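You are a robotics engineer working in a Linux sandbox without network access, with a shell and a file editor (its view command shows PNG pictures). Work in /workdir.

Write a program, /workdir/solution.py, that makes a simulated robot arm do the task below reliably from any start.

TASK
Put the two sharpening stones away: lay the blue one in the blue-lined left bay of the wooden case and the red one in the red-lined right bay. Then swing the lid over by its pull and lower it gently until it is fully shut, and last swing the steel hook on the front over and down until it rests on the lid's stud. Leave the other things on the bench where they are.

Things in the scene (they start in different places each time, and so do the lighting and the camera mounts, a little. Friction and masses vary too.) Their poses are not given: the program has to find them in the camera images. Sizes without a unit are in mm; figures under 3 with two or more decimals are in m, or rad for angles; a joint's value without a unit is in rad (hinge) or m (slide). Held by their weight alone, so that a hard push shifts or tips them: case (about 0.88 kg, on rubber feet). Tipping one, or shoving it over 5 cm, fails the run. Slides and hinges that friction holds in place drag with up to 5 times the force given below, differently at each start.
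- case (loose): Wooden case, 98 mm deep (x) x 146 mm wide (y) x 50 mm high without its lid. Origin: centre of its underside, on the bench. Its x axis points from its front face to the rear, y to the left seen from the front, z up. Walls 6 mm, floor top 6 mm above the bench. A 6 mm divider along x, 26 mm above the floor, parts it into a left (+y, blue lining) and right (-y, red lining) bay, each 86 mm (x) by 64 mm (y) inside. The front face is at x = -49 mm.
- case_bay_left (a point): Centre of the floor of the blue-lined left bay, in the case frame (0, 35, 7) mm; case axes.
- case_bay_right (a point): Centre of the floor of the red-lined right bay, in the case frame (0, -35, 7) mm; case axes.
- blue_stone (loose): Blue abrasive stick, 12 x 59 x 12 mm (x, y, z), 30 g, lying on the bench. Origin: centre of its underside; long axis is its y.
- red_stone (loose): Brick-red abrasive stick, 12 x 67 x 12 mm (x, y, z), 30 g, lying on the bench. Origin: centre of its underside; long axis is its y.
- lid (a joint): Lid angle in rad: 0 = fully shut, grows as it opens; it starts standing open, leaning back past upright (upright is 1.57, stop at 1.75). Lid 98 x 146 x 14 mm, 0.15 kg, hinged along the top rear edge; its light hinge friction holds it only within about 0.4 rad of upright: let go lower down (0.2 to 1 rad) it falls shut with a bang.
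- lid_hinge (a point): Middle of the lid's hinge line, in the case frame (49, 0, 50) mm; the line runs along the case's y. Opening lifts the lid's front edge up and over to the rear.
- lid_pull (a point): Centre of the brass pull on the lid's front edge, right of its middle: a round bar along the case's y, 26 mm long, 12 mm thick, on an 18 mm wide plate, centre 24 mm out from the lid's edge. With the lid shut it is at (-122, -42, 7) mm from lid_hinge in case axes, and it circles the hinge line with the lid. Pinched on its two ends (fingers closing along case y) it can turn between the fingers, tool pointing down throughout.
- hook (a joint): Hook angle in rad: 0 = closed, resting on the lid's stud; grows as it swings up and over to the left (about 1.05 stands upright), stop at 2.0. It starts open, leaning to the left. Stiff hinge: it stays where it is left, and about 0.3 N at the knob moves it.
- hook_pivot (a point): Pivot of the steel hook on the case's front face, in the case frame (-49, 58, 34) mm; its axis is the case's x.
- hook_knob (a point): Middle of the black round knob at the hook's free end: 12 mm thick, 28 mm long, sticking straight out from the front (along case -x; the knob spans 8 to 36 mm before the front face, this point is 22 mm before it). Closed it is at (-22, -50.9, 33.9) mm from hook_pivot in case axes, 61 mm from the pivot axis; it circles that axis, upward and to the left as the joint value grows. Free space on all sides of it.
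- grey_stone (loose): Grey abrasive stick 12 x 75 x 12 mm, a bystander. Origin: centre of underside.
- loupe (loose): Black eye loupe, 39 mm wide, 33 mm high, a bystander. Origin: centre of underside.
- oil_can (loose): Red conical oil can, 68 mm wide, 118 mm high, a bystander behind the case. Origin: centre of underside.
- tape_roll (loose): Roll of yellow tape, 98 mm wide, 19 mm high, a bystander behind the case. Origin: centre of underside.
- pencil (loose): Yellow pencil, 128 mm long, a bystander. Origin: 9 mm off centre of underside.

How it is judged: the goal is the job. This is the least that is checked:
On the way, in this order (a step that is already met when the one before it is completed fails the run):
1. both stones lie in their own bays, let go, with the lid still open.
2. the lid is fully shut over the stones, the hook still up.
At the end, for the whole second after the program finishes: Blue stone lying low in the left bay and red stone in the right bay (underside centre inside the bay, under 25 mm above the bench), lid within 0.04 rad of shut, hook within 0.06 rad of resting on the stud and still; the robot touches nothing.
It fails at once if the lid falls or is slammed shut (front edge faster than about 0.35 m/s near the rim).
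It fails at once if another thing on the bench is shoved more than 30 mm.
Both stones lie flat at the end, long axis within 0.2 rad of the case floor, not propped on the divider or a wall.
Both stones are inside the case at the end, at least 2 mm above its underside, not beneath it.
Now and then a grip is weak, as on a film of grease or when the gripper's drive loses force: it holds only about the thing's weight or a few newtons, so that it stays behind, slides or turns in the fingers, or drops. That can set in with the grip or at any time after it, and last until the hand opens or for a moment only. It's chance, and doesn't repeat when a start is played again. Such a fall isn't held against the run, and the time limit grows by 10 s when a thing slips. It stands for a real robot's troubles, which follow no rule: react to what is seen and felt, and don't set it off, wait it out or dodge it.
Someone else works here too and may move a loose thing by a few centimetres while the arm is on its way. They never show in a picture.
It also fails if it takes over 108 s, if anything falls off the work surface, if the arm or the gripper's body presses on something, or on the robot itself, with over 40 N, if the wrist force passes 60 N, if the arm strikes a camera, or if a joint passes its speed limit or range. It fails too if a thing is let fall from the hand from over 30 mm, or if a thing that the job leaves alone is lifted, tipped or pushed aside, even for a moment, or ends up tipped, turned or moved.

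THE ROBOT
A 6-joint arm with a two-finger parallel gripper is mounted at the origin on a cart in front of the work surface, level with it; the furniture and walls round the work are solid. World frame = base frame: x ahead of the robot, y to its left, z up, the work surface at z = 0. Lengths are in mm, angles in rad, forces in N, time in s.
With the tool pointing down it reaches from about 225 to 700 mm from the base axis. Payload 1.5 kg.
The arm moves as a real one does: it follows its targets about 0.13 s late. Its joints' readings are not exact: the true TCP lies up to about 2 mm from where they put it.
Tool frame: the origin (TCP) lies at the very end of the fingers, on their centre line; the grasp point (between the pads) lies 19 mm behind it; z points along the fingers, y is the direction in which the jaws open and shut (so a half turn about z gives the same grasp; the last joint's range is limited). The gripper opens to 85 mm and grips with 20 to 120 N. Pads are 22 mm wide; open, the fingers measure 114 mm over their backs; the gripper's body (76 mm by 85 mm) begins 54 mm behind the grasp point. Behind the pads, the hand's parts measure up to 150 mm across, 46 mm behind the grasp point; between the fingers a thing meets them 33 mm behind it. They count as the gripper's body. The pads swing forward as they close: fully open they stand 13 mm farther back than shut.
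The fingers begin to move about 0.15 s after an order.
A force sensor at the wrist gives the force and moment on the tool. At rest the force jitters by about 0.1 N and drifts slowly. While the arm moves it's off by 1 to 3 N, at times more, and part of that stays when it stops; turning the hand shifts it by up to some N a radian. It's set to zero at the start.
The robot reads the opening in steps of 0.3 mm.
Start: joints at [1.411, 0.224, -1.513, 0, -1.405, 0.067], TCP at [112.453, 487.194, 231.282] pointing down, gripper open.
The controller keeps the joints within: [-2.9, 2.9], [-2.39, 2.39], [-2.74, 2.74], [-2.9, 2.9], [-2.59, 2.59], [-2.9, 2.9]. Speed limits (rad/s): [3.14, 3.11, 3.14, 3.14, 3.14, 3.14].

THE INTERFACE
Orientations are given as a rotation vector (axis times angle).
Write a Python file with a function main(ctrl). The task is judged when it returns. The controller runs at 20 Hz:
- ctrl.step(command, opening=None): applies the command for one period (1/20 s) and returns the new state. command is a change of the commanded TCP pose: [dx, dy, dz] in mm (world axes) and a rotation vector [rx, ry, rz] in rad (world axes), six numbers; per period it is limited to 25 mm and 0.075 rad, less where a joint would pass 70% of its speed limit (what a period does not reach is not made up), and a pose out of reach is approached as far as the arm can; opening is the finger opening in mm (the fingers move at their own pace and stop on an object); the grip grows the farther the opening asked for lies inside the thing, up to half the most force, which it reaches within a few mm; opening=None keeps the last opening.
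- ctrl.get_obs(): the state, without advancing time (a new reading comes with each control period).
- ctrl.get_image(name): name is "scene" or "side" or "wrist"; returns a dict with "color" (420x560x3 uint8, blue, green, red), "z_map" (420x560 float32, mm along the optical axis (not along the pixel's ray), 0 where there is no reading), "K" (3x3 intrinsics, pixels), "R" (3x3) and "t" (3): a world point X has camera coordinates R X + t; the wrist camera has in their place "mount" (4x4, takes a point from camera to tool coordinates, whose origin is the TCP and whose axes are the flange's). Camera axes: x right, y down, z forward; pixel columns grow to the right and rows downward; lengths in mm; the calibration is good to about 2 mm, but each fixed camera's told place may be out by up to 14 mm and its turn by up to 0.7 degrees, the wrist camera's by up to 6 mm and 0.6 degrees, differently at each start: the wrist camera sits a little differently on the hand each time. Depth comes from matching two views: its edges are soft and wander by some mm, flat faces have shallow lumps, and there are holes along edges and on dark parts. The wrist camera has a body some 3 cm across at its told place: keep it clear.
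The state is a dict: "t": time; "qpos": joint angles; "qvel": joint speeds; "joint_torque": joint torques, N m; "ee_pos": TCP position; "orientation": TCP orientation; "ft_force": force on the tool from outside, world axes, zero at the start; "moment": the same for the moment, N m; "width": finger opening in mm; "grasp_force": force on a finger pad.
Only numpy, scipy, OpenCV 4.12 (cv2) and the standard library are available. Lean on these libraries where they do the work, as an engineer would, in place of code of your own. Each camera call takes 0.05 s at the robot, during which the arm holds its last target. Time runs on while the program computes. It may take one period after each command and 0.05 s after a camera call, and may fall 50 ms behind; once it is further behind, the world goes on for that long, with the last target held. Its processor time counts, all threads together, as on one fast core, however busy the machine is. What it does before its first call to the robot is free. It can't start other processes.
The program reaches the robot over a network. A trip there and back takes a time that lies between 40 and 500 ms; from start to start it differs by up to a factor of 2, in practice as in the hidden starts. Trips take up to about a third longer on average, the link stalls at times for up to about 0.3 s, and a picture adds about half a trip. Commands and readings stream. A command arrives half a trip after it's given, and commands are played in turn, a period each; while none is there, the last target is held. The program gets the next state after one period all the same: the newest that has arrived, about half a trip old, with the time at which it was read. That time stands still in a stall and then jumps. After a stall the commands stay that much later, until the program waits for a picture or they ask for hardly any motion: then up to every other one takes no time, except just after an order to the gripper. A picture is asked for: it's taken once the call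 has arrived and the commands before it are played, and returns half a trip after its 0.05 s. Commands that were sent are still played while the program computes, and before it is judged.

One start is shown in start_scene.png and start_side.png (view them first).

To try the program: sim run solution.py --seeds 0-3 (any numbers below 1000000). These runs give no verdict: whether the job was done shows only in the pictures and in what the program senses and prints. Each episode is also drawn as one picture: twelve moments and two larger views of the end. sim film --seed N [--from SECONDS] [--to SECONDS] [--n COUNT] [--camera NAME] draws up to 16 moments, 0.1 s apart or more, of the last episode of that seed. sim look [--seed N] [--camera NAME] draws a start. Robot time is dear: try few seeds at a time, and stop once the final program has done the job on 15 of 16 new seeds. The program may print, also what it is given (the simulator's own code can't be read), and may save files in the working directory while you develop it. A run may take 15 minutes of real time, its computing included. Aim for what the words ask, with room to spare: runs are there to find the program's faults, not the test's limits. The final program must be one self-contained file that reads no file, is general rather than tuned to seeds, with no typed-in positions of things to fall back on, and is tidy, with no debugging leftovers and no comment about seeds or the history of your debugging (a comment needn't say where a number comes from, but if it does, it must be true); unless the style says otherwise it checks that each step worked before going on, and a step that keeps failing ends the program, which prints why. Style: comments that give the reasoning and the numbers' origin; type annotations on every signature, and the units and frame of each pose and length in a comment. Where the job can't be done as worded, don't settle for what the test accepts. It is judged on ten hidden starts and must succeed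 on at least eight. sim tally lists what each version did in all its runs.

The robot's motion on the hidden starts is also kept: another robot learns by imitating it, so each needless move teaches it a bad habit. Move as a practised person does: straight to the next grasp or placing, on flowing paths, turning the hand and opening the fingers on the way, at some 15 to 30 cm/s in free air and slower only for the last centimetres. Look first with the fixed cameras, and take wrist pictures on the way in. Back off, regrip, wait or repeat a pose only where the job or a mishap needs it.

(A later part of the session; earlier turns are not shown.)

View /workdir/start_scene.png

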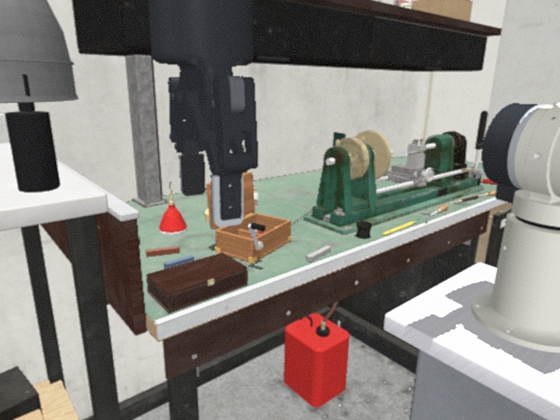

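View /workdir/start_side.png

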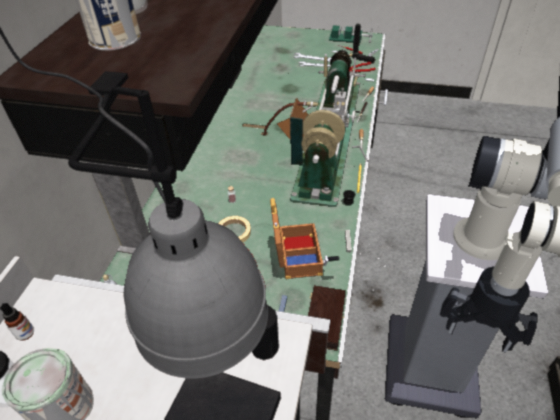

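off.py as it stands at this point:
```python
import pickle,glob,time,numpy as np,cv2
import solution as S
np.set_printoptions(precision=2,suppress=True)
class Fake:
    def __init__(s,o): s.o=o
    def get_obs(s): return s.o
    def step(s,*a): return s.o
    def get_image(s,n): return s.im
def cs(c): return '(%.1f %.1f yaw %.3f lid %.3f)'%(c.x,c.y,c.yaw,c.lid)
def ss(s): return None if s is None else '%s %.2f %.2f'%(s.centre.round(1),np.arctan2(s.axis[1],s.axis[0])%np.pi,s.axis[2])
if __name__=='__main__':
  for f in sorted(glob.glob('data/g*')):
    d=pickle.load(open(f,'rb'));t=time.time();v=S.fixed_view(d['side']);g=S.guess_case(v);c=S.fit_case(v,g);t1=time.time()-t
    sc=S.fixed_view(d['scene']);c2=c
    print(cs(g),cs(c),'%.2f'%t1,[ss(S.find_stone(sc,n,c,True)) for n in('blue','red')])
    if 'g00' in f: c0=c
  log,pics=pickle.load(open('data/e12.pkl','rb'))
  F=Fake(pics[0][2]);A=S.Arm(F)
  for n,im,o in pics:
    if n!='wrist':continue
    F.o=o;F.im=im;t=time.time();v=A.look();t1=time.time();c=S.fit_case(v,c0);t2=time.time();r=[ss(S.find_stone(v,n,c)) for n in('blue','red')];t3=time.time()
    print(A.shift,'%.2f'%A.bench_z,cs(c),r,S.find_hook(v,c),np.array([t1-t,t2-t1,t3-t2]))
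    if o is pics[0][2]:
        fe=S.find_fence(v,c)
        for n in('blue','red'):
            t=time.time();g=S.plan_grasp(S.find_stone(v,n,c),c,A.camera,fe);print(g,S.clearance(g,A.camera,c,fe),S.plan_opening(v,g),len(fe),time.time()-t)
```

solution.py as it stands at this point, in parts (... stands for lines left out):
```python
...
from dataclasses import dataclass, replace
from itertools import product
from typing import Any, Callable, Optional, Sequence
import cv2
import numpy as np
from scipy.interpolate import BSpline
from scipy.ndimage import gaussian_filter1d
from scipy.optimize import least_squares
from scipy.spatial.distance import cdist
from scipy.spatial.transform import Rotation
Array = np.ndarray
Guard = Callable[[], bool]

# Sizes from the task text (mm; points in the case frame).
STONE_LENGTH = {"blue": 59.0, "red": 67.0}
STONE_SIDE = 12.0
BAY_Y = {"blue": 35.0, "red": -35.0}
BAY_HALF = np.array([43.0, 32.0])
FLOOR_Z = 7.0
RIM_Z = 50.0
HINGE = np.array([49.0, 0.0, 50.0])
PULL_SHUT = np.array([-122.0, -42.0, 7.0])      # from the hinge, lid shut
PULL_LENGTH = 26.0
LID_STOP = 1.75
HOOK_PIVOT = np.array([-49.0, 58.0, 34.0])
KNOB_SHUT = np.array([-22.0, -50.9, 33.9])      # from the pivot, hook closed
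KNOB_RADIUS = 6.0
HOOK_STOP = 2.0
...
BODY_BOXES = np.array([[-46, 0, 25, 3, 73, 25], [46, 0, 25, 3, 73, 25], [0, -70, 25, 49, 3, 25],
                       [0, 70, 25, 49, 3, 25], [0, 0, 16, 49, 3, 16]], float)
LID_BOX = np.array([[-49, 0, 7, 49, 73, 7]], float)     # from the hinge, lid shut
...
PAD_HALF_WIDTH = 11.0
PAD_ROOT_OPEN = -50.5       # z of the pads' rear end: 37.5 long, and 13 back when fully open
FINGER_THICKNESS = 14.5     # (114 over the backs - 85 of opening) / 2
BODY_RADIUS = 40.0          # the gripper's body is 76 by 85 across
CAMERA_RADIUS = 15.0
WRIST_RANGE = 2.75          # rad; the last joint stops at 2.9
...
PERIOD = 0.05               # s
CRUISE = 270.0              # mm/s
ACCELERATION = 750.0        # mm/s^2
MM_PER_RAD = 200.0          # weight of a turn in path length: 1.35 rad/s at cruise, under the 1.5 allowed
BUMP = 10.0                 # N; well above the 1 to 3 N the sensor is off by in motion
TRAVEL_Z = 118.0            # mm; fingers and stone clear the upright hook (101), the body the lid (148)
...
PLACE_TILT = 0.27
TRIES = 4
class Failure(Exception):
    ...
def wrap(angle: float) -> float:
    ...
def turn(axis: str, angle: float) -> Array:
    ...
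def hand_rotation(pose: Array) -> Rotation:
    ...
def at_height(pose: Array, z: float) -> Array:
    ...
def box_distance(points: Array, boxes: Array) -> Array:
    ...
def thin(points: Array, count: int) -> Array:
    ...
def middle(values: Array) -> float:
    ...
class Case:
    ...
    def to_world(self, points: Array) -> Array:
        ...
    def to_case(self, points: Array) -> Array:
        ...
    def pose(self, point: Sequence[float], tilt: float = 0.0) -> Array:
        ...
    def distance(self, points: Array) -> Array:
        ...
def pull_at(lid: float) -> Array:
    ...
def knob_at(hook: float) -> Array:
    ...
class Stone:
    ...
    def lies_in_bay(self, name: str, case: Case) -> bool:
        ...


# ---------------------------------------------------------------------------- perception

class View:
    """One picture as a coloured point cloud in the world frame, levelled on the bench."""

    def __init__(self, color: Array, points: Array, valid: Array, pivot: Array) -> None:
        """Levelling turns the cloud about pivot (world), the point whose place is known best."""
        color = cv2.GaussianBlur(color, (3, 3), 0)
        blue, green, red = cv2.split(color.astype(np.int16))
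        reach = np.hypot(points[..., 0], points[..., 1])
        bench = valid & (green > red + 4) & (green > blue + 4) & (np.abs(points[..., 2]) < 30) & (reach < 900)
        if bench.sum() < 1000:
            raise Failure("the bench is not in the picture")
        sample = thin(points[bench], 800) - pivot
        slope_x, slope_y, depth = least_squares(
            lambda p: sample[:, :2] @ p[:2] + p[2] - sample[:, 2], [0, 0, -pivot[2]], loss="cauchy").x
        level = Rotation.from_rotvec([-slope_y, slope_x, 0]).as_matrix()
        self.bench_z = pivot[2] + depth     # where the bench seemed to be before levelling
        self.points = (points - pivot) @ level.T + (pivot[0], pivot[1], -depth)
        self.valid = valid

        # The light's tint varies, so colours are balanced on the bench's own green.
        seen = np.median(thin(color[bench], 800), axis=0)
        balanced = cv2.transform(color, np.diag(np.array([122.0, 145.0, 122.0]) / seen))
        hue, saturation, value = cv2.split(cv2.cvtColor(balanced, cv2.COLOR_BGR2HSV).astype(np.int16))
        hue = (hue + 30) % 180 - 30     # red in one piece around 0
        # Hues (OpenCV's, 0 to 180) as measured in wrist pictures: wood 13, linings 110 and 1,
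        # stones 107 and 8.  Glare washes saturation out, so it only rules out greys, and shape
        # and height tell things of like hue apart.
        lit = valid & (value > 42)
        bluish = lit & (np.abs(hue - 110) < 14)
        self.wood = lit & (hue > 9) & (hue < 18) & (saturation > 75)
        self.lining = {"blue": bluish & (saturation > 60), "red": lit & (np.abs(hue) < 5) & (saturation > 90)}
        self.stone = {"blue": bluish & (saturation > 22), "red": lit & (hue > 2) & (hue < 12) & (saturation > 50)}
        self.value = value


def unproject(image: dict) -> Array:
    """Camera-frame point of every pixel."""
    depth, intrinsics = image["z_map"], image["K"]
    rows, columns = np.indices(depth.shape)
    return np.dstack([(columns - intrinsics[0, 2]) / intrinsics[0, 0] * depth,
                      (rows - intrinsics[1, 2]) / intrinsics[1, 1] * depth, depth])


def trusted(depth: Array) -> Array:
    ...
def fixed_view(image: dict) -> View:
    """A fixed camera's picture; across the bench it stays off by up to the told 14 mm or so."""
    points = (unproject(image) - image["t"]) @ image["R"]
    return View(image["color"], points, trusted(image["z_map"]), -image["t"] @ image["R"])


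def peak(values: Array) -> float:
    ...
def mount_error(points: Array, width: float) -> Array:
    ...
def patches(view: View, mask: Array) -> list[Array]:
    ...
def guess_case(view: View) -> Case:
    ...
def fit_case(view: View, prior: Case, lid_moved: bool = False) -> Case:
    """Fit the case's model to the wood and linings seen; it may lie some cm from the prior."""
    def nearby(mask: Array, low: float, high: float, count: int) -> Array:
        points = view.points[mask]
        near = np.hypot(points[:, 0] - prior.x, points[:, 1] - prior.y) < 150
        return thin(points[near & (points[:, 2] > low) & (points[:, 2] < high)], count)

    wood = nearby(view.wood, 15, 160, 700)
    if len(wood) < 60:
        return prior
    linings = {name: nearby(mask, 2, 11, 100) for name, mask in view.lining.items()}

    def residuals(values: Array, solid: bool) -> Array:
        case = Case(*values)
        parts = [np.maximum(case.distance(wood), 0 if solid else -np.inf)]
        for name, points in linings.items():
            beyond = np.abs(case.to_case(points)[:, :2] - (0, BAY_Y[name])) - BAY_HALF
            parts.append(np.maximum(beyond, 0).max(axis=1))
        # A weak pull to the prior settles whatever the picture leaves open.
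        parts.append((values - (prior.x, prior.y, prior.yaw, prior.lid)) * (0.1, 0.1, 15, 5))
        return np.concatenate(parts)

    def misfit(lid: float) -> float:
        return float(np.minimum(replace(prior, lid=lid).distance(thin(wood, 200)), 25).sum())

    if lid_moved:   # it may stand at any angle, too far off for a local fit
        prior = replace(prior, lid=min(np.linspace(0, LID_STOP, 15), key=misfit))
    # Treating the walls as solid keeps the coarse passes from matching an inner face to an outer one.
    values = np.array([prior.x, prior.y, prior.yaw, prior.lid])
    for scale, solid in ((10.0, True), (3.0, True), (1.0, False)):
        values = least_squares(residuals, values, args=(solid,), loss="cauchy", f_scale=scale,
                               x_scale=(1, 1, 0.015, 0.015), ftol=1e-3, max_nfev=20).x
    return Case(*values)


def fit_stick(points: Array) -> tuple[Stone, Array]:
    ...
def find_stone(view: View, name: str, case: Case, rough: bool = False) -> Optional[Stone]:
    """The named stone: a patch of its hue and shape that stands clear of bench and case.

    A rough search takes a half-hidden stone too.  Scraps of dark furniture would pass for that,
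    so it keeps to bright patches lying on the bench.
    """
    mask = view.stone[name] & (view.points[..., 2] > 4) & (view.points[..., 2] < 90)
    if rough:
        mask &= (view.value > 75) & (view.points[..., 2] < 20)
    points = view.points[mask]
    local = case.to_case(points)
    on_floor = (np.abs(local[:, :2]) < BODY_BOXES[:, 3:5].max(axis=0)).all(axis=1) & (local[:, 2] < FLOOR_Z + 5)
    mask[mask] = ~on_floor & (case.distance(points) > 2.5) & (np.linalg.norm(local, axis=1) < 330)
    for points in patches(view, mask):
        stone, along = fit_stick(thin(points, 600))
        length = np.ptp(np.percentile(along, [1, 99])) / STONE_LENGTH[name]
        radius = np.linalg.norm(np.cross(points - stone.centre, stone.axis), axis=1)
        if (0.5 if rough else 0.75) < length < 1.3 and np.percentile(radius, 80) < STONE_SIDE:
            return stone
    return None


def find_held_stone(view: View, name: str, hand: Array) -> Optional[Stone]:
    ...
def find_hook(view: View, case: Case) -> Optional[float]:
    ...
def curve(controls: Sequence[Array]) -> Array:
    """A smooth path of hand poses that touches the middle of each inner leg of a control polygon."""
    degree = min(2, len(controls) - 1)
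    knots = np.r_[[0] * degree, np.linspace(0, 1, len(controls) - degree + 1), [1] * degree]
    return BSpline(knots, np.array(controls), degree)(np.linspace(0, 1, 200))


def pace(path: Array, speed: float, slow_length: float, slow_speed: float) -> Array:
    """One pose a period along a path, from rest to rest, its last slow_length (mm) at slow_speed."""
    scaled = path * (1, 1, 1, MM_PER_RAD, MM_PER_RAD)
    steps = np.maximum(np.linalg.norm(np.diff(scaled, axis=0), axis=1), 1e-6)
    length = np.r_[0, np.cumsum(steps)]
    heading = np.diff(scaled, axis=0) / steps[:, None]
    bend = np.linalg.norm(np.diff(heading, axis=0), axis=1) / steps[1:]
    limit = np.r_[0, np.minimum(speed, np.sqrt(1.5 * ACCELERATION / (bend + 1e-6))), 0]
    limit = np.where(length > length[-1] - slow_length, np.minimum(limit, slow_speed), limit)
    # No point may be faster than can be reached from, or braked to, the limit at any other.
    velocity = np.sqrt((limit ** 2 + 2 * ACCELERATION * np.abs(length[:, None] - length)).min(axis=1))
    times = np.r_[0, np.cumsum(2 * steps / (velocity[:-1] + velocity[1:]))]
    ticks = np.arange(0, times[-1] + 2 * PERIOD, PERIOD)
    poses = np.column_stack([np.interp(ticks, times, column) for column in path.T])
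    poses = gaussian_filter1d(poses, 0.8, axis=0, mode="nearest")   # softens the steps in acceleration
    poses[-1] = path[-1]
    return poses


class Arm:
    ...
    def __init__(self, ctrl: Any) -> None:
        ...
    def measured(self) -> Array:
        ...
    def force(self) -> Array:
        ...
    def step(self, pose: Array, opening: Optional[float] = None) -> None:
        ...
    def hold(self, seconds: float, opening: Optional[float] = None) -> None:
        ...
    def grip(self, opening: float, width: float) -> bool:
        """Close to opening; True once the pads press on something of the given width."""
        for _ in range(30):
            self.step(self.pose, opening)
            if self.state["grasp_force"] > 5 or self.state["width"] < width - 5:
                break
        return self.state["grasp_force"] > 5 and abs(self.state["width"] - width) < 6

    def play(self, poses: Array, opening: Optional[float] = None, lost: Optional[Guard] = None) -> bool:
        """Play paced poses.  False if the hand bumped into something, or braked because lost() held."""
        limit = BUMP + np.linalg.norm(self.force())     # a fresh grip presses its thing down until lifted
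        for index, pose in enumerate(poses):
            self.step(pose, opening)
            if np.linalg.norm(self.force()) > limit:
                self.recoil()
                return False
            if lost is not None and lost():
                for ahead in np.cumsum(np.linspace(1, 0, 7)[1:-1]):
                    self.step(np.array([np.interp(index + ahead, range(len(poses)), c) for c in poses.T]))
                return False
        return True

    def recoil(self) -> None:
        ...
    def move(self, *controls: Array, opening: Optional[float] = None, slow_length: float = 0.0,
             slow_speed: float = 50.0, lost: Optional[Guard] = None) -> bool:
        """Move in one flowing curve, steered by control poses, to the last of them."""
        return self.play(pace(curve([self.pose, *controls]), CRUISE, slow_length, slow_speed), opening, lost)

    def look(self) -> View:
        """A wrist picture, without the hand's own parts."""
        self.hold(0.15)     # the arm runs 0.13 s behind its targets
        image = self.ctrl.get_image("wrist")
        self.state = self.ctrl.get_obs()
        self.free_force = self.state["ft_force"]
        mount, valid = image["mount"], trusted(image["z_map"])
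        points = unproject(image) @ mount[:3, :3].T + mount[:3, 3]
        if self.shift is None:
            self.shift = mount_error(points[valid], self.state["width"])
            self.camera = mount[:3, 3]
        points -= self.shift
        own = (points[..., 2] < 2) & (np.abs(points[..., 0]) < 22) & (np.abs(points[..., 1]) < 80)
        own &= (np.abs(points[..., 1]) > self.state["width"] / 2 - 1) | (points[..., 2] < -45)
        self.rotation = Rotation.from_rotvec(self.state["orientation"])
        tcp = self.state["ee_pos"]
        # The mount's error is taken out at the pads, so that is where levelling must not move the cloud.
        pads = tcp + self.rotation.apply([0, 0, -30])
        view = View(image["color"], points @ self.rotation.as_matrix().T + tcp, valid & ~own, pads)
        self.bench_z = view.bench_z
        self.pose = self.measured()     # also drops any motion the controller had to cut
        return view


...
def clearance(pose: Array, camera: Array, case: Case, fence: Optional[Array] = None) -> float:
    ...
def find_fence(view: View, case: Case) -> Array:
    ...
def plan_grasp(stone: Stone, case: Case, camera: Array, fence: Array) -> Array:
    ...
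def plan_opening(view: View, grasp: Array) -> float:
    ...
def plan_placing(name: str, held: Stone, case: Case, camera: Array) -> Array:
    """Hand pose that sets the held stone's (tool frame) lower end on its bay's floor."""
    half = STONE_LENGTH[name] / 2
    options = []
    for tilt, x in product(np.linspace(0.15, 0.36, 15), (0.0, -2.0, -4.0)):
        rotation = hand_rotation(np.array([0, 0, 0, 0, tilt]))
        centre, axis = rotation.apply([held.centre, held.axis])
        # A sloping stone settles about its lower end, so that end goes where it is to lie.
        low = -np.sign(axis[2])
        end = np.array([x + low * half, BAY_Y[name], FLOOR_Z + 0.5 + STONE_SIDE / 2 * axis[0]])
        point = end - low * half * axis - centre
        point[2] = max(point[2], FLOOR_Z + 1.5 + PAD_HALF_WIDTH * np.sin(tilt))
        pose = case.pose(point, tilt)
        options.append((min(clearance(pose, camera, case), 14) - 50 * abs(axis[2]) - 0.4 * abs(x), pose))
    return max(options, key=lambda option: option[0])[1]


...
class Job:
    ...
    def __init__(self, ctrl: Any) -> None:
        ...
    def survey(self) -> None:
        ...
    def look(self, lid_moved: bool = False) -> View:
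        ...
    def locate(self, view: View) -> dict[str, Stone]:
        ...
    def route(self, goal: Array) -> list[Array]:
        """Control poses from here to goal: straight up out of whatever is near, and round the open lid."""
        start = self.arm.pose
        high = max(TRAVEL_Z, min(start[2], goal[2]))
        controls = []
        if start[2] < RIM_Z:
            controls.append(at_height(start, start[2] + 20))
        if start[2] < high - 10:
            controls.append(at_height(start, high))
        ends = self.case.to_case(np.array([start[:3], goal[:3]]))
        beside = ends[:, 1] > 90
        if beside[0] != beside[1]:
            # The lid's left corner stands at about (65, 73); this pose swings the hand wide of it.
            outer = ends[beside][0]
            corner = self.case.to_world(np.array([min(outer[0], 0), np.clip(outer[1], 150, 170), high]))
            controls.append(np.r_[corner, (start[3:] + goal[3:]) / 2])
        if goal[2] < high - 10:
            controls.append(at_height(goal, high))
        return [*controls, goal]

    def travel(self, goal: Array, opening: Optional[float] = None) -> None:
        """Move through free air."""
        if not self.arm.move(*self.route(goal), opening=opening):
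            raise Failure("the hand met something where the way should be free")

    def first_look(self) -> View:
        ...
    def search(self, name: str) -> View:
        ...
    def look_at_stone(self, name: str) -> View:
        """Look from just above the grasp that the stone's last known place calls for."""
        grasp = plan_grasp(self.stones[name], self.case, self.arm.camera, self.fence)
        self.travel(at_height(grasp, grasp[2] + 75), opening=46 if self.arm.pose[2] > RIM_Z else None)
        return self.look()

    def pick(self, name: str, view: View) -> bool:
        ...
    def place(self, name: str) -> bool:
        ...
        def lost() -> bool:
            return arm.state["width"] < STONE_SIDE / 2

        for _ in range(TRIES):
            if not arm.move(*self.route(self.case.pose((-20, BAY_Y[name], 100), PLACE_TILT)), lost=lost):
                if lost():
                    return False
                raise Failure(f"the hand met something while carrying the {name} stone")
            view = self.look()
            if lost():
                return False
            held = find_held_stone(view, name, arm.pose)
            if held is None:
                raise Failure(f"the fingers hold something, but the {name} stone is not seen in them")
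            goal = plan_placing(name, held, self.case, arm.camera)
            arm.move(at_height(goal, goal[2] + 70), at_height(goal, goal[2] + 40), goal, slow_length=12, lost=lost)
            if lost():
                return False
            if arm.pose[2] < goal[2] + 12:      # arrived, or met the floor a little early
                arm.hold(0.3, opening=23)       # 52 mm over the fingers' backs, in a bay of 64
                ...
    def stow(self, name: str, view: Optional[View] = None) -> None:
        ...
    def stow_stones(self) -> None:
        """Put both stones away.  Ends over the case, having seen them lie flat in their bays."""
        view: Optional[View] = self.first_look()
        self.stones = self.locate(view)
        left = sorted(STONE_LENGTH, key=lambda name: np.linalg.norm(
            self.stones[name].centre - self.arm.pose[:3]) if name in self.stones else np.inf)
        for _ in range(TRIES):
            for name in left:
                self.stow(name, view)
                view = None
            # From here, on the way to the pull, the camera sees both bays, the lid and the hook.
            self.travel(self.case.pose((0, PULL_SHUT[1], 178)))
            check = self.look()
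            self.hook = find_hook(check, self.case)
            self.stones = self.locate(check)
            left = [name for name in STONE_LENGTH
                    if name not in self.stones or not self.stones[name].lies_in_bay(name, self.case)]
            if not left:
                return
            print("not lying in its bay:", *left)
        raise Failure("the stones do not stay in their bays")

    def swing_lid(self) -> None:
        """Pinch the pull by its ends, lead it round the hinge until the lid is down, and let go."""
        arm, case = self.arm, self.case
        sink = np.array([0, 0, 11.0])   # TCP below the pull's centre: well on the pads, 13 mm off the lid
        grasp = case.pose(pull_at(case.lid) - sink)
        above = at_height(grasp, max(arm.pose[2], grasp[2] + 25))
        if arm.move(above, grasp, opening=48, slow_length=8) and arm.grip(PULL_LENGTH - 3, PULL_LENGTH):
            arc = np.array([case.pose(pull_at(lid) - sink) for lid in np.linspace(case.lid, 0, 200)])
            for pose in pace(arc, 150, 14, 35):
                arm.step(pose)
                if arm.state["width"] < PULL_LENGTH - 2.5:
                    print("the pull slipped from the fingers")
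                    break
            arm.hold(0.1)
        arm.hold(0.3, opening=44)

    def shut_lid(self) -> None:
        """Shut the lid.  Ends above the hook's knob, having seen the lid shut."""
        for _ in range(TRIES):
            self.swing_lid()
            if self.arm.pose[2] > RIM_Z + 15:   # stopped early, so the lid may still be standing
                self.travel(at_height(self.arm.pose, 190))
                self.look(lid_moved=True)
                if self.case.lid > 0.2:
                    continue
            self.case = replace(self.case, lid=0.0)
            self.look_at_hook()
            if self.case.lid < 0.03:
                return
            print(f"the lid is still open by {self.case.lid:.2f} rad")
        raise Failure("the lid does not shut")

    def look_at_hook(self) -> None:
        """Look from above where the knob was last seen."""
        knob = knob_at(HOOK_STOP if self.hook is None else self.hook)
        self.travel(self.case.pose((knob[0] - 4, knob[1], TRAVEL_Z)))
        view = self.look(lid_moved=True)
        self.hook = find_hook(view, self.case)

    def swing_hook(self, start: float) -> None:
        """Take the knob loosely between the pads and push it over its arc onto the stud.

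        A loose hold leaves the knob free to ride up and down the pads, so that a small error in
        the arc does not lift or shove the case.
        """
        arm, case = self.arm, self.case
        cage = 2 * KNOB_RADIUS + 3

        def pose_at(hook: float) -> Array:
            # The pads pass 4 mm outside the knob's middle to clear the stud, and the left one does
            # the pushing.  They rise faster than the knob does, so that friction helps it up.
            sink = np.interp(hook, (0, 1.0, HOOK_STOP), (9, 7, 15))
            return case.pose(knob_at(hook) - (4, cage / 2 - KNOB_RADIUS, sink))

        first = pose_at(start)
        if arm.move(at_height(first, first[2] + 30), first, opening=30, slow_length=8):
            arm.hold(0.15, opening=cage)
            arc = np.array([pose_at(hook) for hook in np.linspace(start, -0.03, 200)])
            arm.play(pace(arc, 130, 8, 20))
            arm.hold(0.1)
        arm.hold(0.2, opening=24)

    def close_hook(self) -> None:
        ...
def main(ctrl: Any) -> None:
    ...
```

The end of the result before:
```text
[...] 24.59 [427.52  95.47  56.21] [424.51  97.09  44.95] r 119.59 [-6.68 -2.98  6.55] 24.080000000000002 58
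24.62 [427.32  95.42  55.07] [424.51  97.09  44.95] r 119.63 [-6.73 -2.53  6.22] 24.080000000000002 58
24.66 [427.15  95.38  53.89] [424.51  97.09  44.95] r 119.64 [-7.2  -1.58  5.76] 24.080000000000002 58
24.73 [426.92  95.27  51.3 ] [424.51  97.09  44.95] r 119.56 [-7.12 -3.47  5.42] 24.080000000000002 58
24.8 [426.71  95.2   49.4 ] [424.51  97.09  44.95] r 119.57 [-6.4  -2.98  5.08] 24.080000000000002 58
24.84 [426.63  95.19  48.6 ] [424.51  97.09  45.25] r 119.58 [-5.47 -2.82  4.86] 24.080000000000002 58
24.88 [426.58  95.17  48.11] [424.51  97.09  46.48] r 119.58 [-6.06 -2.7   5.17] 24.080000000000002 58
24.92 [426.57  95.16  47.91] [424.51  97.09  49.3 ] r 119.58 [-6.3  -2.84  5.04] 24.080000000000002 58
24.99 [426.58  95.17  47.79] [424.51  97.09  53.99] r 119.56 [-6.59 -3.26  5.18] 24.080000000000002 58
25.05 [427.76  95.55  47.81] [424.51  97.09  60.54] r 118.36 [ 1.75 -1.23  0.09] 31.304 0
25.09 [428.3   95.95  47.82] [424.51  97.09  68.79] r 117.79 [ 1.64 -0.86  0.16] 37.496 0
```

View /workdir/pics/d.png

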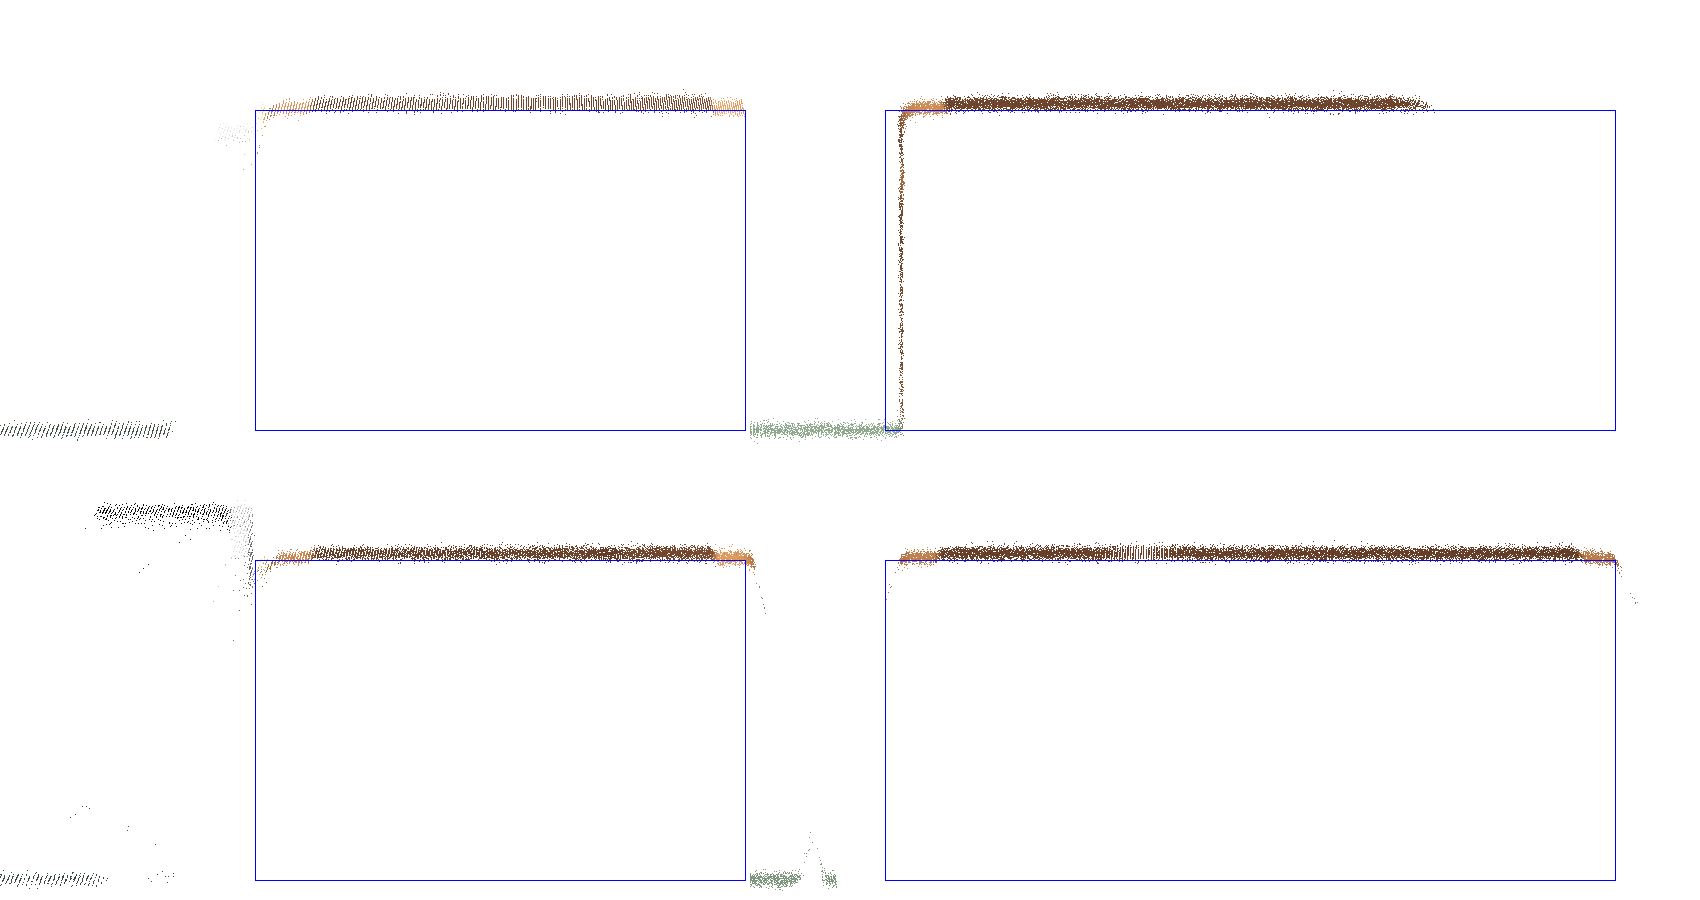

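```bash
cd /workdir; cat > m7.py <<'E'
from off import *
import sys
L=pickle.load(open(glob.glob('data/r%03d*'%int(sys.argv[1]))[0],'rb'))
log=L['log'];t=np.array([l[0]['t'] for l in log]);p=np.array([l[0]['ee_pos'] for l in log]);cm=np.cumsum([l[1][:3] for l in log],0)+[112.453,487.194,231.282]
for n,im,o in L['pics'][2:]:
    k=np.searchsorted(t,o['t'])-1;print(round(o['t'],2),o['ee_pos'],o['ee_pos']-cm[k],o['qvel'].round(3),o['qpos'])
E
python3 m7.py 14; python3 - <<'E'
import pickle,numpy as np
np.set_printoptions(precision=2,suppress=True)
log,pics=pickle.load(open('/workdir/data/e12.pkl','rb'))
for k in range(1,len(log)):
    if np.allclose(log[k][1],log[k-1][1]) and k>100: print(k,round(log[k][0]['t'],2),log[k][0]['ee_pos']-log[k][1])
E
```

```text
3.32 [502.43 322.46 151.02] [-0.16  0.2   0.46] [-0.    0.01  0.01 -0.   -0.01 -0.  ] [ 0.63  0.54 -1.29  0.   -1.31 -0.57]
8.17 [476.06 108.85  99.68] [0.34 0.61 1.23] [ 0.    0.01 -0.   -0.    0.    0.  ] [ 0.34  0.12 -2.01 -0.1  -0.76  0.33]
12.64 [572.99 355.64  77.82] [-0.65 -0.66  0.61] [ 0.    0.    0.02  0.01  0.   -0.01] [ 0.49  0.76 -1.13  0.27 -1.17 -1.33]
17.28 [471.54 179.76 100.22] [0.15 0.43 0.99] [-0.    0.01 -0.   -0.01  0.    0.  ] [ 0.5   0.16 -1.96 -0.16 -0.78  0.53]
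20.53 [495.29 101.19 173.93] [-0.83  0.01 -0.38] [ 0.    0.01  0.01  0.   -0.01 -0.  ] [ 0.27  0.28 -1.59 -0.   -1.28  0.2 ]
27.23 [412.17 237.31 117.5 ] [-0.32 -0.12 -0.01] [ 0.   -0.   -0.    0.    0.01 -0.  ] [ 0.59  0.25 -1.76  0.   -1.13  0.52]
31.22 [416.7  232.53 116.71] [ 0.08 -0.28 -0.69] [ 0.    0.    0.   -0.   -0.01 -0.  ] [ 0.58  0.26 -1.76 -0.   -1.13  0.49]
35.11 [421.28 146.78 116.76] [-0.66 -0.26 -1.17] [-0.   -0.    0.01 -0.   -0.01  0.  ] [ 0.41  0.18 -1.85  0.   -1.11  0.32]
38.38 [423.84 139.04 117.98] [-0.4  -0.61 -0.96] [ 0.   -0.01  0.01 -0.   -0.    0.  ] [ 0.39  0.18 -1.85 -0.   -1.12  0.31]
101 5.72 [0.42 0.09 0.55]
134 7.72 [ 6.77  7.19 -3.28]
135 7.77 [ 5.9   5.41 -1.81]
136 7.81 [ 5.33  4.3  -0.91]
137 7.86 [ 4.4   3.14 -0.25]
138 7.9 [3.51 2.36 0.02]
139 7.97 [2.41 1.57 0.17]
140 8.02 [1.84 1.25 0.22]
141 8.06 [1.5  1.06 0.26]
142 8.12 [1.1  0.83 0.33]
143 8.17 [0.91 0.73 0.37]
168 9.75 [3.22 8.7  0.74]
169 9.82 [1.17 5.07 0.74]
170 9.88 [-0.32  2.55  0.75]
171 9.93 [-1.02  1.11  0.77]
172 9.97 [-1.1   0.46  0.81]
173 9.99 [-1.06  0.24  0.81]
174 10.07 [-0.81  0.02  0.77]
175 10.12 [-0.62  0.06  0.72]
176 10.17 [-0.47  0.13  0.7 ]
177 10.22 [-0.35  0.18  0.69]
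198 11.62 [ 2.79 -0.21  6.  ]
199 11.67 [ 1.67 -0.08  3.92]
200 11.72 [0.89 0.01 2.47]
201 11.76 [0.52 0.1  1.68]
202 11.81 [0.29 0.21 1.13]
203 11.85 [0.21 0.27 0.88]
204 11.9 [0.18 0.31 0.75]
205 11.94 [0.2  0.33 0.72]
206 12.02 [0.21 0.34 0.7 ]
207 12.07 [0.19 0.33 0.66]
248 14.82 [-1.05 -0.25 -4.03]
249 14.85 [-1.05 -0.25 -3.68]
250 14.92 [-1.14 -0.29 -2.94]
251 14.94 [-1.11 -0.27 -2.57]
252 15.02 [-0.68 -0.07 -1.45]
253 15.07 [-0.39  0.06 -0.82]
254 15.1 [-0.31  0.1  -0.63]
255 15.17 [-0.18  0.16 -0.26]
256 15.22 [-0.13  0.19 -0.08]
257 15.26 [-0.08  0.2   0.04]
298 17.68 [-1.59  3.42  3.81]
299 17.73 [-1.23  3.42  3.81]
300 17.77 [-0.94  3.34  3.74]
301 17.82 [-0.67  2.99  3.4 ]
302 17.88 [-0.44  2.41  2.77]
303 17.93 [-0.33  1.98  2.3 ]
304 17.98 [-0.2   1.42  1.74]
305 18.03 [-0.12  1.05  1.4 ]
306 18.07 [-0.05  0.79  1.19]
307 18.12 [-0.01  0.59  1.05]
338 20.12 [2.93 0.05 5.18]
339 20.16 [2.04 0.06 3.74]
340 20.2 [1.36 0.08 2.62]
341 20.27 [0.68 0.09 1.48]
342 20.3 [0.51 0.11 1.15]
343 20.35 [0.38 0.13 0.88]
344 20.42 [0.36 0.15 0.77]
345 20.48 [0.31 0.26 0.73]
346 20.51 [0.24 0.36 0.7 ]
347 20.53 [0.22 0.37 0.68]
```

```bash
cd /workdir; python3 - <<'E'
s=open('solution.py').read()
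def rep(a,b):
    global s
    assert s.count(a)==1,(a,s.count(a));s=s.replace(a,b)
rep('''valid: Array, pivot: Array) -> None:
        """Levelling turns the cloud about pivot (world), the point whose place is known best."""''','''valid: Array, eye: Array, pivot: Array) -> None:
        """eye is the camera's place; levelling turns the cloud about pivot, the place known best."""''')
rep('''        bench = valid & (green > red + 4) & (green > blue + 4) & (np.abs(points[..., 2]) < 30) & (reach < 900)
''','''        self.green = (green > red + 4) & (green > blue + 4)
        bench = valid & self.green & (np.abs(points[..., 2]) < 30) & (reach < 900)
''')
rep('''        self.valid = valid

''','''        self.eye = level @ (eye - pivot) + (pivot[0], pivot[1], -depth)
        self.valid = valid

''')
rep('''self.wood = lit & (hue > 9) & (hue < 18) & (saturation > 75)''','''self.wood = (value > 42) & (hue > 9) & (hue < 18) & (saturation > 75)     # with or without depth''')
rep('''    """Camera-frame point of every pixel."""
    depth, intrinsics = image["z_map"], image["K"]''','''    """Camera-frame point of every pixel; one without a reading still gets a point on its ray."""
    depth, intrinsics = np.maximum(image["z_map"], 1), image["K"]''')
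rep('''    return View(image["color"], points, trusted(image["z_map"]), -image["t"] @ image["R"])''','''    eye = -image["t"] @ image["R"]
    return View(image["color"], points, trusted(image["z_map"]), eye, eye)''')
rep("nearby(view.wood, 15","nearby(view.wood & view.valid, 15")
rep('''    for scale, solid in ((10.0, True), (3.0, True), (1.0, False)):
        values = least_squares(residuals, values, args=(solid,), loss="cauchy", f_scale=scale,
                               x_scale=(1, 1, 0.015, 0.015), ftol=1e-3, max_nfev=20).x
    return Case(*values)
''','''    for scale, solid, lid_play in ((10.0, True, 0.01), (3.0, True, 0.06), (1.0, False, 0.12)):
        play = np.array([80, 80, 0.6, lid_play])
        values = least_squares(residuals, values, bounds=(start - play, start + play), args=(solid,),
                               loss="cauchy", f_scale=scale, x_scale=(1, 1, 0.015, 0.015), ftol=1e-3, max_nfev=20).x
    case = Case(*values)
    return fit_shut_case(view, case) if case.lid < 0.1 else case


def fit_shut_case(view: View, rough: Case) -> Case:
    """Refine a case whose lid is down: its flat top says little in depth, so its outline is fitted."""
    wood = view.wood.astype(np.uint8)
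    outline = (wood > cv2.erode(wood, np.ones((3, 3), np.uint8))) \\
        & (cv2.dilate(view.green.astype(np.uint8), np.ones((5, 5), np.uint8)) > 0)
    rays = thin(view.points[outline], 600) - view.eye
    # An outline ray grazes either the foot of a wall or the lid's rounded edge, 2 mm under its top.
    crossings = [view.eye + rays * (z - view.eye[2]) / rays[:, 2:] for z in (0, RIM_Z + 12)]

    def residuals(values: Array) -> Array:
        case = Case(*values, 0)
        return np.minimum(*[(np.abs(case.to_case(points)[:, :2]) - CASE_HALF).max(axis=1) for points in crossings])

    values = np.array([rough.x, rough.y, rough.yaw])
    near = np.abs(residuals(values)) < 15
    for scale in (4.0, 0.7):
        values = least_squares(lambda v: residuals(v)[near], values, loss="cauchy", f_scale=scale,
                               x_scale=(1, 1, 0.015)).x
    top = Case(*values, 0).to_case(view.points[view.wood & view.valid])
    top = top[(np.abs(top[:, :2]) < CASE_HALF - 14).all(axis=1) & (top[:, 2] > RIM_Z)]
    return Case(*values, -np.polyfit(top[:, 0], top[:, 2], 1)[0]) if len(top) > 100 else rough
''')
rep("    values = np.array([prior.x, prior.y, prior.yaw, prior.lid])\n","    values = start = np.array([prior.x, prior.y, prior.yaw, prior.lid])\n")
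rep("FLOOR_Z = 7.0","CASE_HALF = np.array([49.0, 73.0])\nFLOOR_Z = 7.0")
rep("BODY_BOXES[:, 3:5].max(axis=0)","CASE_HALF")
rep('''        view = View(image["color"], points @ self.rotation.as_matrix().T + tcp, valid & ~own, pads)''','''        eye = tcp + self.rotation.apply(self.camera - self.shift)
        view = View(image["color"], points @ self.rotation.as_matrix().T + tcp, valid & ~own, eye, pads)''')
rep('''        end = np.array([x + low * half, BAY_Y[name], FLOOR_Z + 0.5 + STONE_SIDE / 2 * axis[0]])
''','''        end = np.array([x + low * half, y, FLOOR_Z + 1.7 + STONE_SIDE / 2 * axis[0]])
''')
rep('''    half = STONE_LENGTH[name] / 2
    options''','''    half = STONE_LENGTH[name] / 2
    y = BAY_Y[name] - 3 * np.sign(BAY_Y[name])  # towards the low divider: the knuckles pass over it, not the wall
    options''')
rep('''"""Hand pose that sets the held stone's (tool frame) lower end on its bay's floor."""''','''"""Hand pose that brings the held stone (tool frame) to 1.7 mm over its bay's floor, the error to allow for."""''')
rep("point[2] = max(point[2], FLOOR_Z + 1.5 +","point[2] = max(point[2], FLOOR_Z + 2.5 +")
rep("arm.hold(0.3, opening=23)       # 52 mm","arm.hold(0.25, opening=20)      # 49 mm")
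rep("if beside[0] != beside[1]:","if self.case.lid > 0.5 and beside[0] != beside[1]:")
rep('''        if not self.arm.move(*self.route(goal), opening=opening):
''','''        poses = pace(curve([self.arm.pose, *self.route(goal)]), CRUISE)
        if not self.arm.play(poses, opening, clear_above=RIM_Z + 10):
''')
rep('''        """Move through free air."""''','''        """Move through free air, setting the fingers on the way once they are out of the case."""''')
rep("def pace(path: Array, speed: float, slow_length: float, slow_speed: float)","def pace(path: Array, speed: float, slow_length: float = 0.0, slow_speed: float = 50.0)")
rep('''    def play(self, poses: Array, opening: Optional[float] = None, lost: Optional[Guard] = None) -> bool:
        """Play paced poses.  False if the hand bumped into something, or braked because lost() held."""''','''    def play(self, poses: Array, opening: Optional[float] = None, lost: Optional[Guard] = None,
             clear_above: float = -np.inf) -> bool:
        """Play paced poses, ordering the opening once the TCP is higher than clear_above (world z).

        False if the hand bumped into something, or braked because lost() held.
        """''')
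rep('''            self.step(pose, opening)
            if np''','''            self.step(pose, opening if pose[2] > clear_above else None)
            if np''')
rep('''             slow_speed: float = 50.0, lost: Optional[Guard] = None) -> bool:''','''             lost: Optional[Guard] = None) -> bool:''')
rep("CRUISE, slow_length, slow_speed), opening, lost)","CRUISE, slow_length), opening, lost)")
rep("opening=46 if self.arm.pose[2] > RIM_Z else None)","opening=46)")
rep("PULL_SHUT[1], 178)))","PULL_SHUT[1], 180)), opening=48)")
a=s.index("        above = at_height(grasp, max(arm.pose[2], grasp[2] + 25))");b=s.index("    def shut_lid")
s=s[:a]+'''        # About 25 N of grip (18 N a mm, as measured): a harder one drags the case as the pull turns in it.
        pinch = PULL_LENGTH - 1.4
        if arm.move(at_height(grasp, arm.pose[2]), grasp, opening=48, slow_length=8) and arm.grip(pinch, PULL_LENGTH):
            arc = np.array([case.pose(pull_at(lid) - sink) for lid in np.linspace(case.lid, 0, 200)])
            if not arm.play(pace(arc, 140, 14, 35), lost=lost, bump=np.inf):
                print("the pull slipped from the fingers")
            arm.hold(0.15)
        arm.hold(0.2, opening=42)

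'''+s[b:]
rep('''        arm, case = self.arm, self.case
        sink = np''','''        arm, case = self.arm, self.case

        def lost() -> bool:
            return arm.state["grasp_force"] < 0.3 and arm.state["width"] < pinch + 0.4

        sink = np''')
rep("clear_above: float = -np.inf) -> bool:","clear_above: float = -np.inf, bump: float = BUMP) -> bool:")
rep("limit = BUMP + np","limit = bump + np")
rep("sink = np.interp(hook, (0, 1.0, HOOK_STOP), (9, 7, 15))","sink = np.interp(hook, (0, 1.15, 1.9, HOOK_STOP), (10, 6, 21, 19))")
rep("self.travel(self.case.pose((knob[0] - 4, knob[1], TRAVEL_Z)))","self.travel(self.case.pose((knob[0] - 4, knob[1], TRAVEL_Z)), opening=30)")
open('solution.py','w').write(s)
E
cat > m8.py <<'E'
from off import *
import sys
L=pickle.load(open(glob.glob('data/r%03d*'%int(sys.argv[1]))[0],'rb'));pics=L['pics'][2:]
v=S.fixed_view(L['pics'][0][1]);c=S.fit_case(v,S.guess_case(v));print(cs(c))
F=Fake(pics[0][2]);A=S.Arm(F)
for i,(n,im,o) in enumerate(pics):
    F.o=o;F.im=im;v=A.look();t=time.time();c=S.fit_case(v,c,i==5);print(cs(c),S.find_hook(v,c),round(time.time()-t,3))
E
OMP_NUM_THREADS=1 python3 m8.py 14
```

```text
(500.3 151.3 yaw 0.066 lid 1.719)
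(493.0 144.7 yaw 0.070 lid 1.721) 1.7078082666273522 0.054
(493.2 145.2 yaw 0.071 lid 1.720) 1.7086158190239233 0.05
(493.2 145.2 yaw 0.071 lid 1.720) None 0.006
(493.2 143.5 yaw 0.072 lid 1.719) None 0.058
(493.5 144.5 yaw 0.072 lid 1.725) 1.7087792913411572 0.053
(496.1 146.1 yaw 0.084 lid 0.000) 1.6722355491032797 0.079
(495.4 141.9 yaw 0.087 lid 0.000) 1.588956044371123 0.104
(496.7 143.6 yaw 0.090 lid -0.001) 0.13231056206500125 0.082
(496.3 143.4 yaw 0.093 lid -0.001) 0.005165100870213095 0.086
```

```bash
cd /workdir; cat > m9.py <<'E'
from off import *
import sys
L=pickle.load(open(glob.glob('data/r%03d*'%int(sys.argv[1]))[0],'rb'));pics=L['pics'][2:]
v=S.fixed_view(L['pics'][0][1]);c=S.fit_case(v,S.guess_case(v))
F=Fake(pics[0][2]);A=S.Arm(F);out=[]
for i,(n,im,o) in enumerate(pics):
    F.o=o;F.im=im;v=A.look();c=S.fit_case(v,c,i==5)
    if i<5:continue
    img=im['color'].copy();wood=v.wood.astype(np.uint8)
    ol=(wood>cv2.erode(wood,np.ones((3,3),np.uint8)))&(cv2.dilate(v.green.astype(np.uint8),np.ones((5,5),np.uint8))>0)
    img[ol]=(255,0,255);t=np.full((420,420,3),255,np.uint8);r=v.points[ol]-v.eye
    for z,k in((0,(255,0,0)),(62,(0,0,255))):
        for q in c.to_case(v.eye+r*(z-v.eye[2])/r[:,2:]):cv2.circle(t,(int(210-q[1]*2.2),int(210-q[0]*2.2)),0,k)
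    cv2.rectangle(t,(210-161,210-108),(210+161,210+108),(0,200,0));out.append(np.hstack([img,t]))
out+=[out[0]*0]*(len(out)%2)
cv2.imwrite('pics/d.png',np.vstack([np.hstack(out[i:i+2]) for i in range(0,len(out),2)]))
E
python3 m9.py 14
```

View /workdir/pics/d.png

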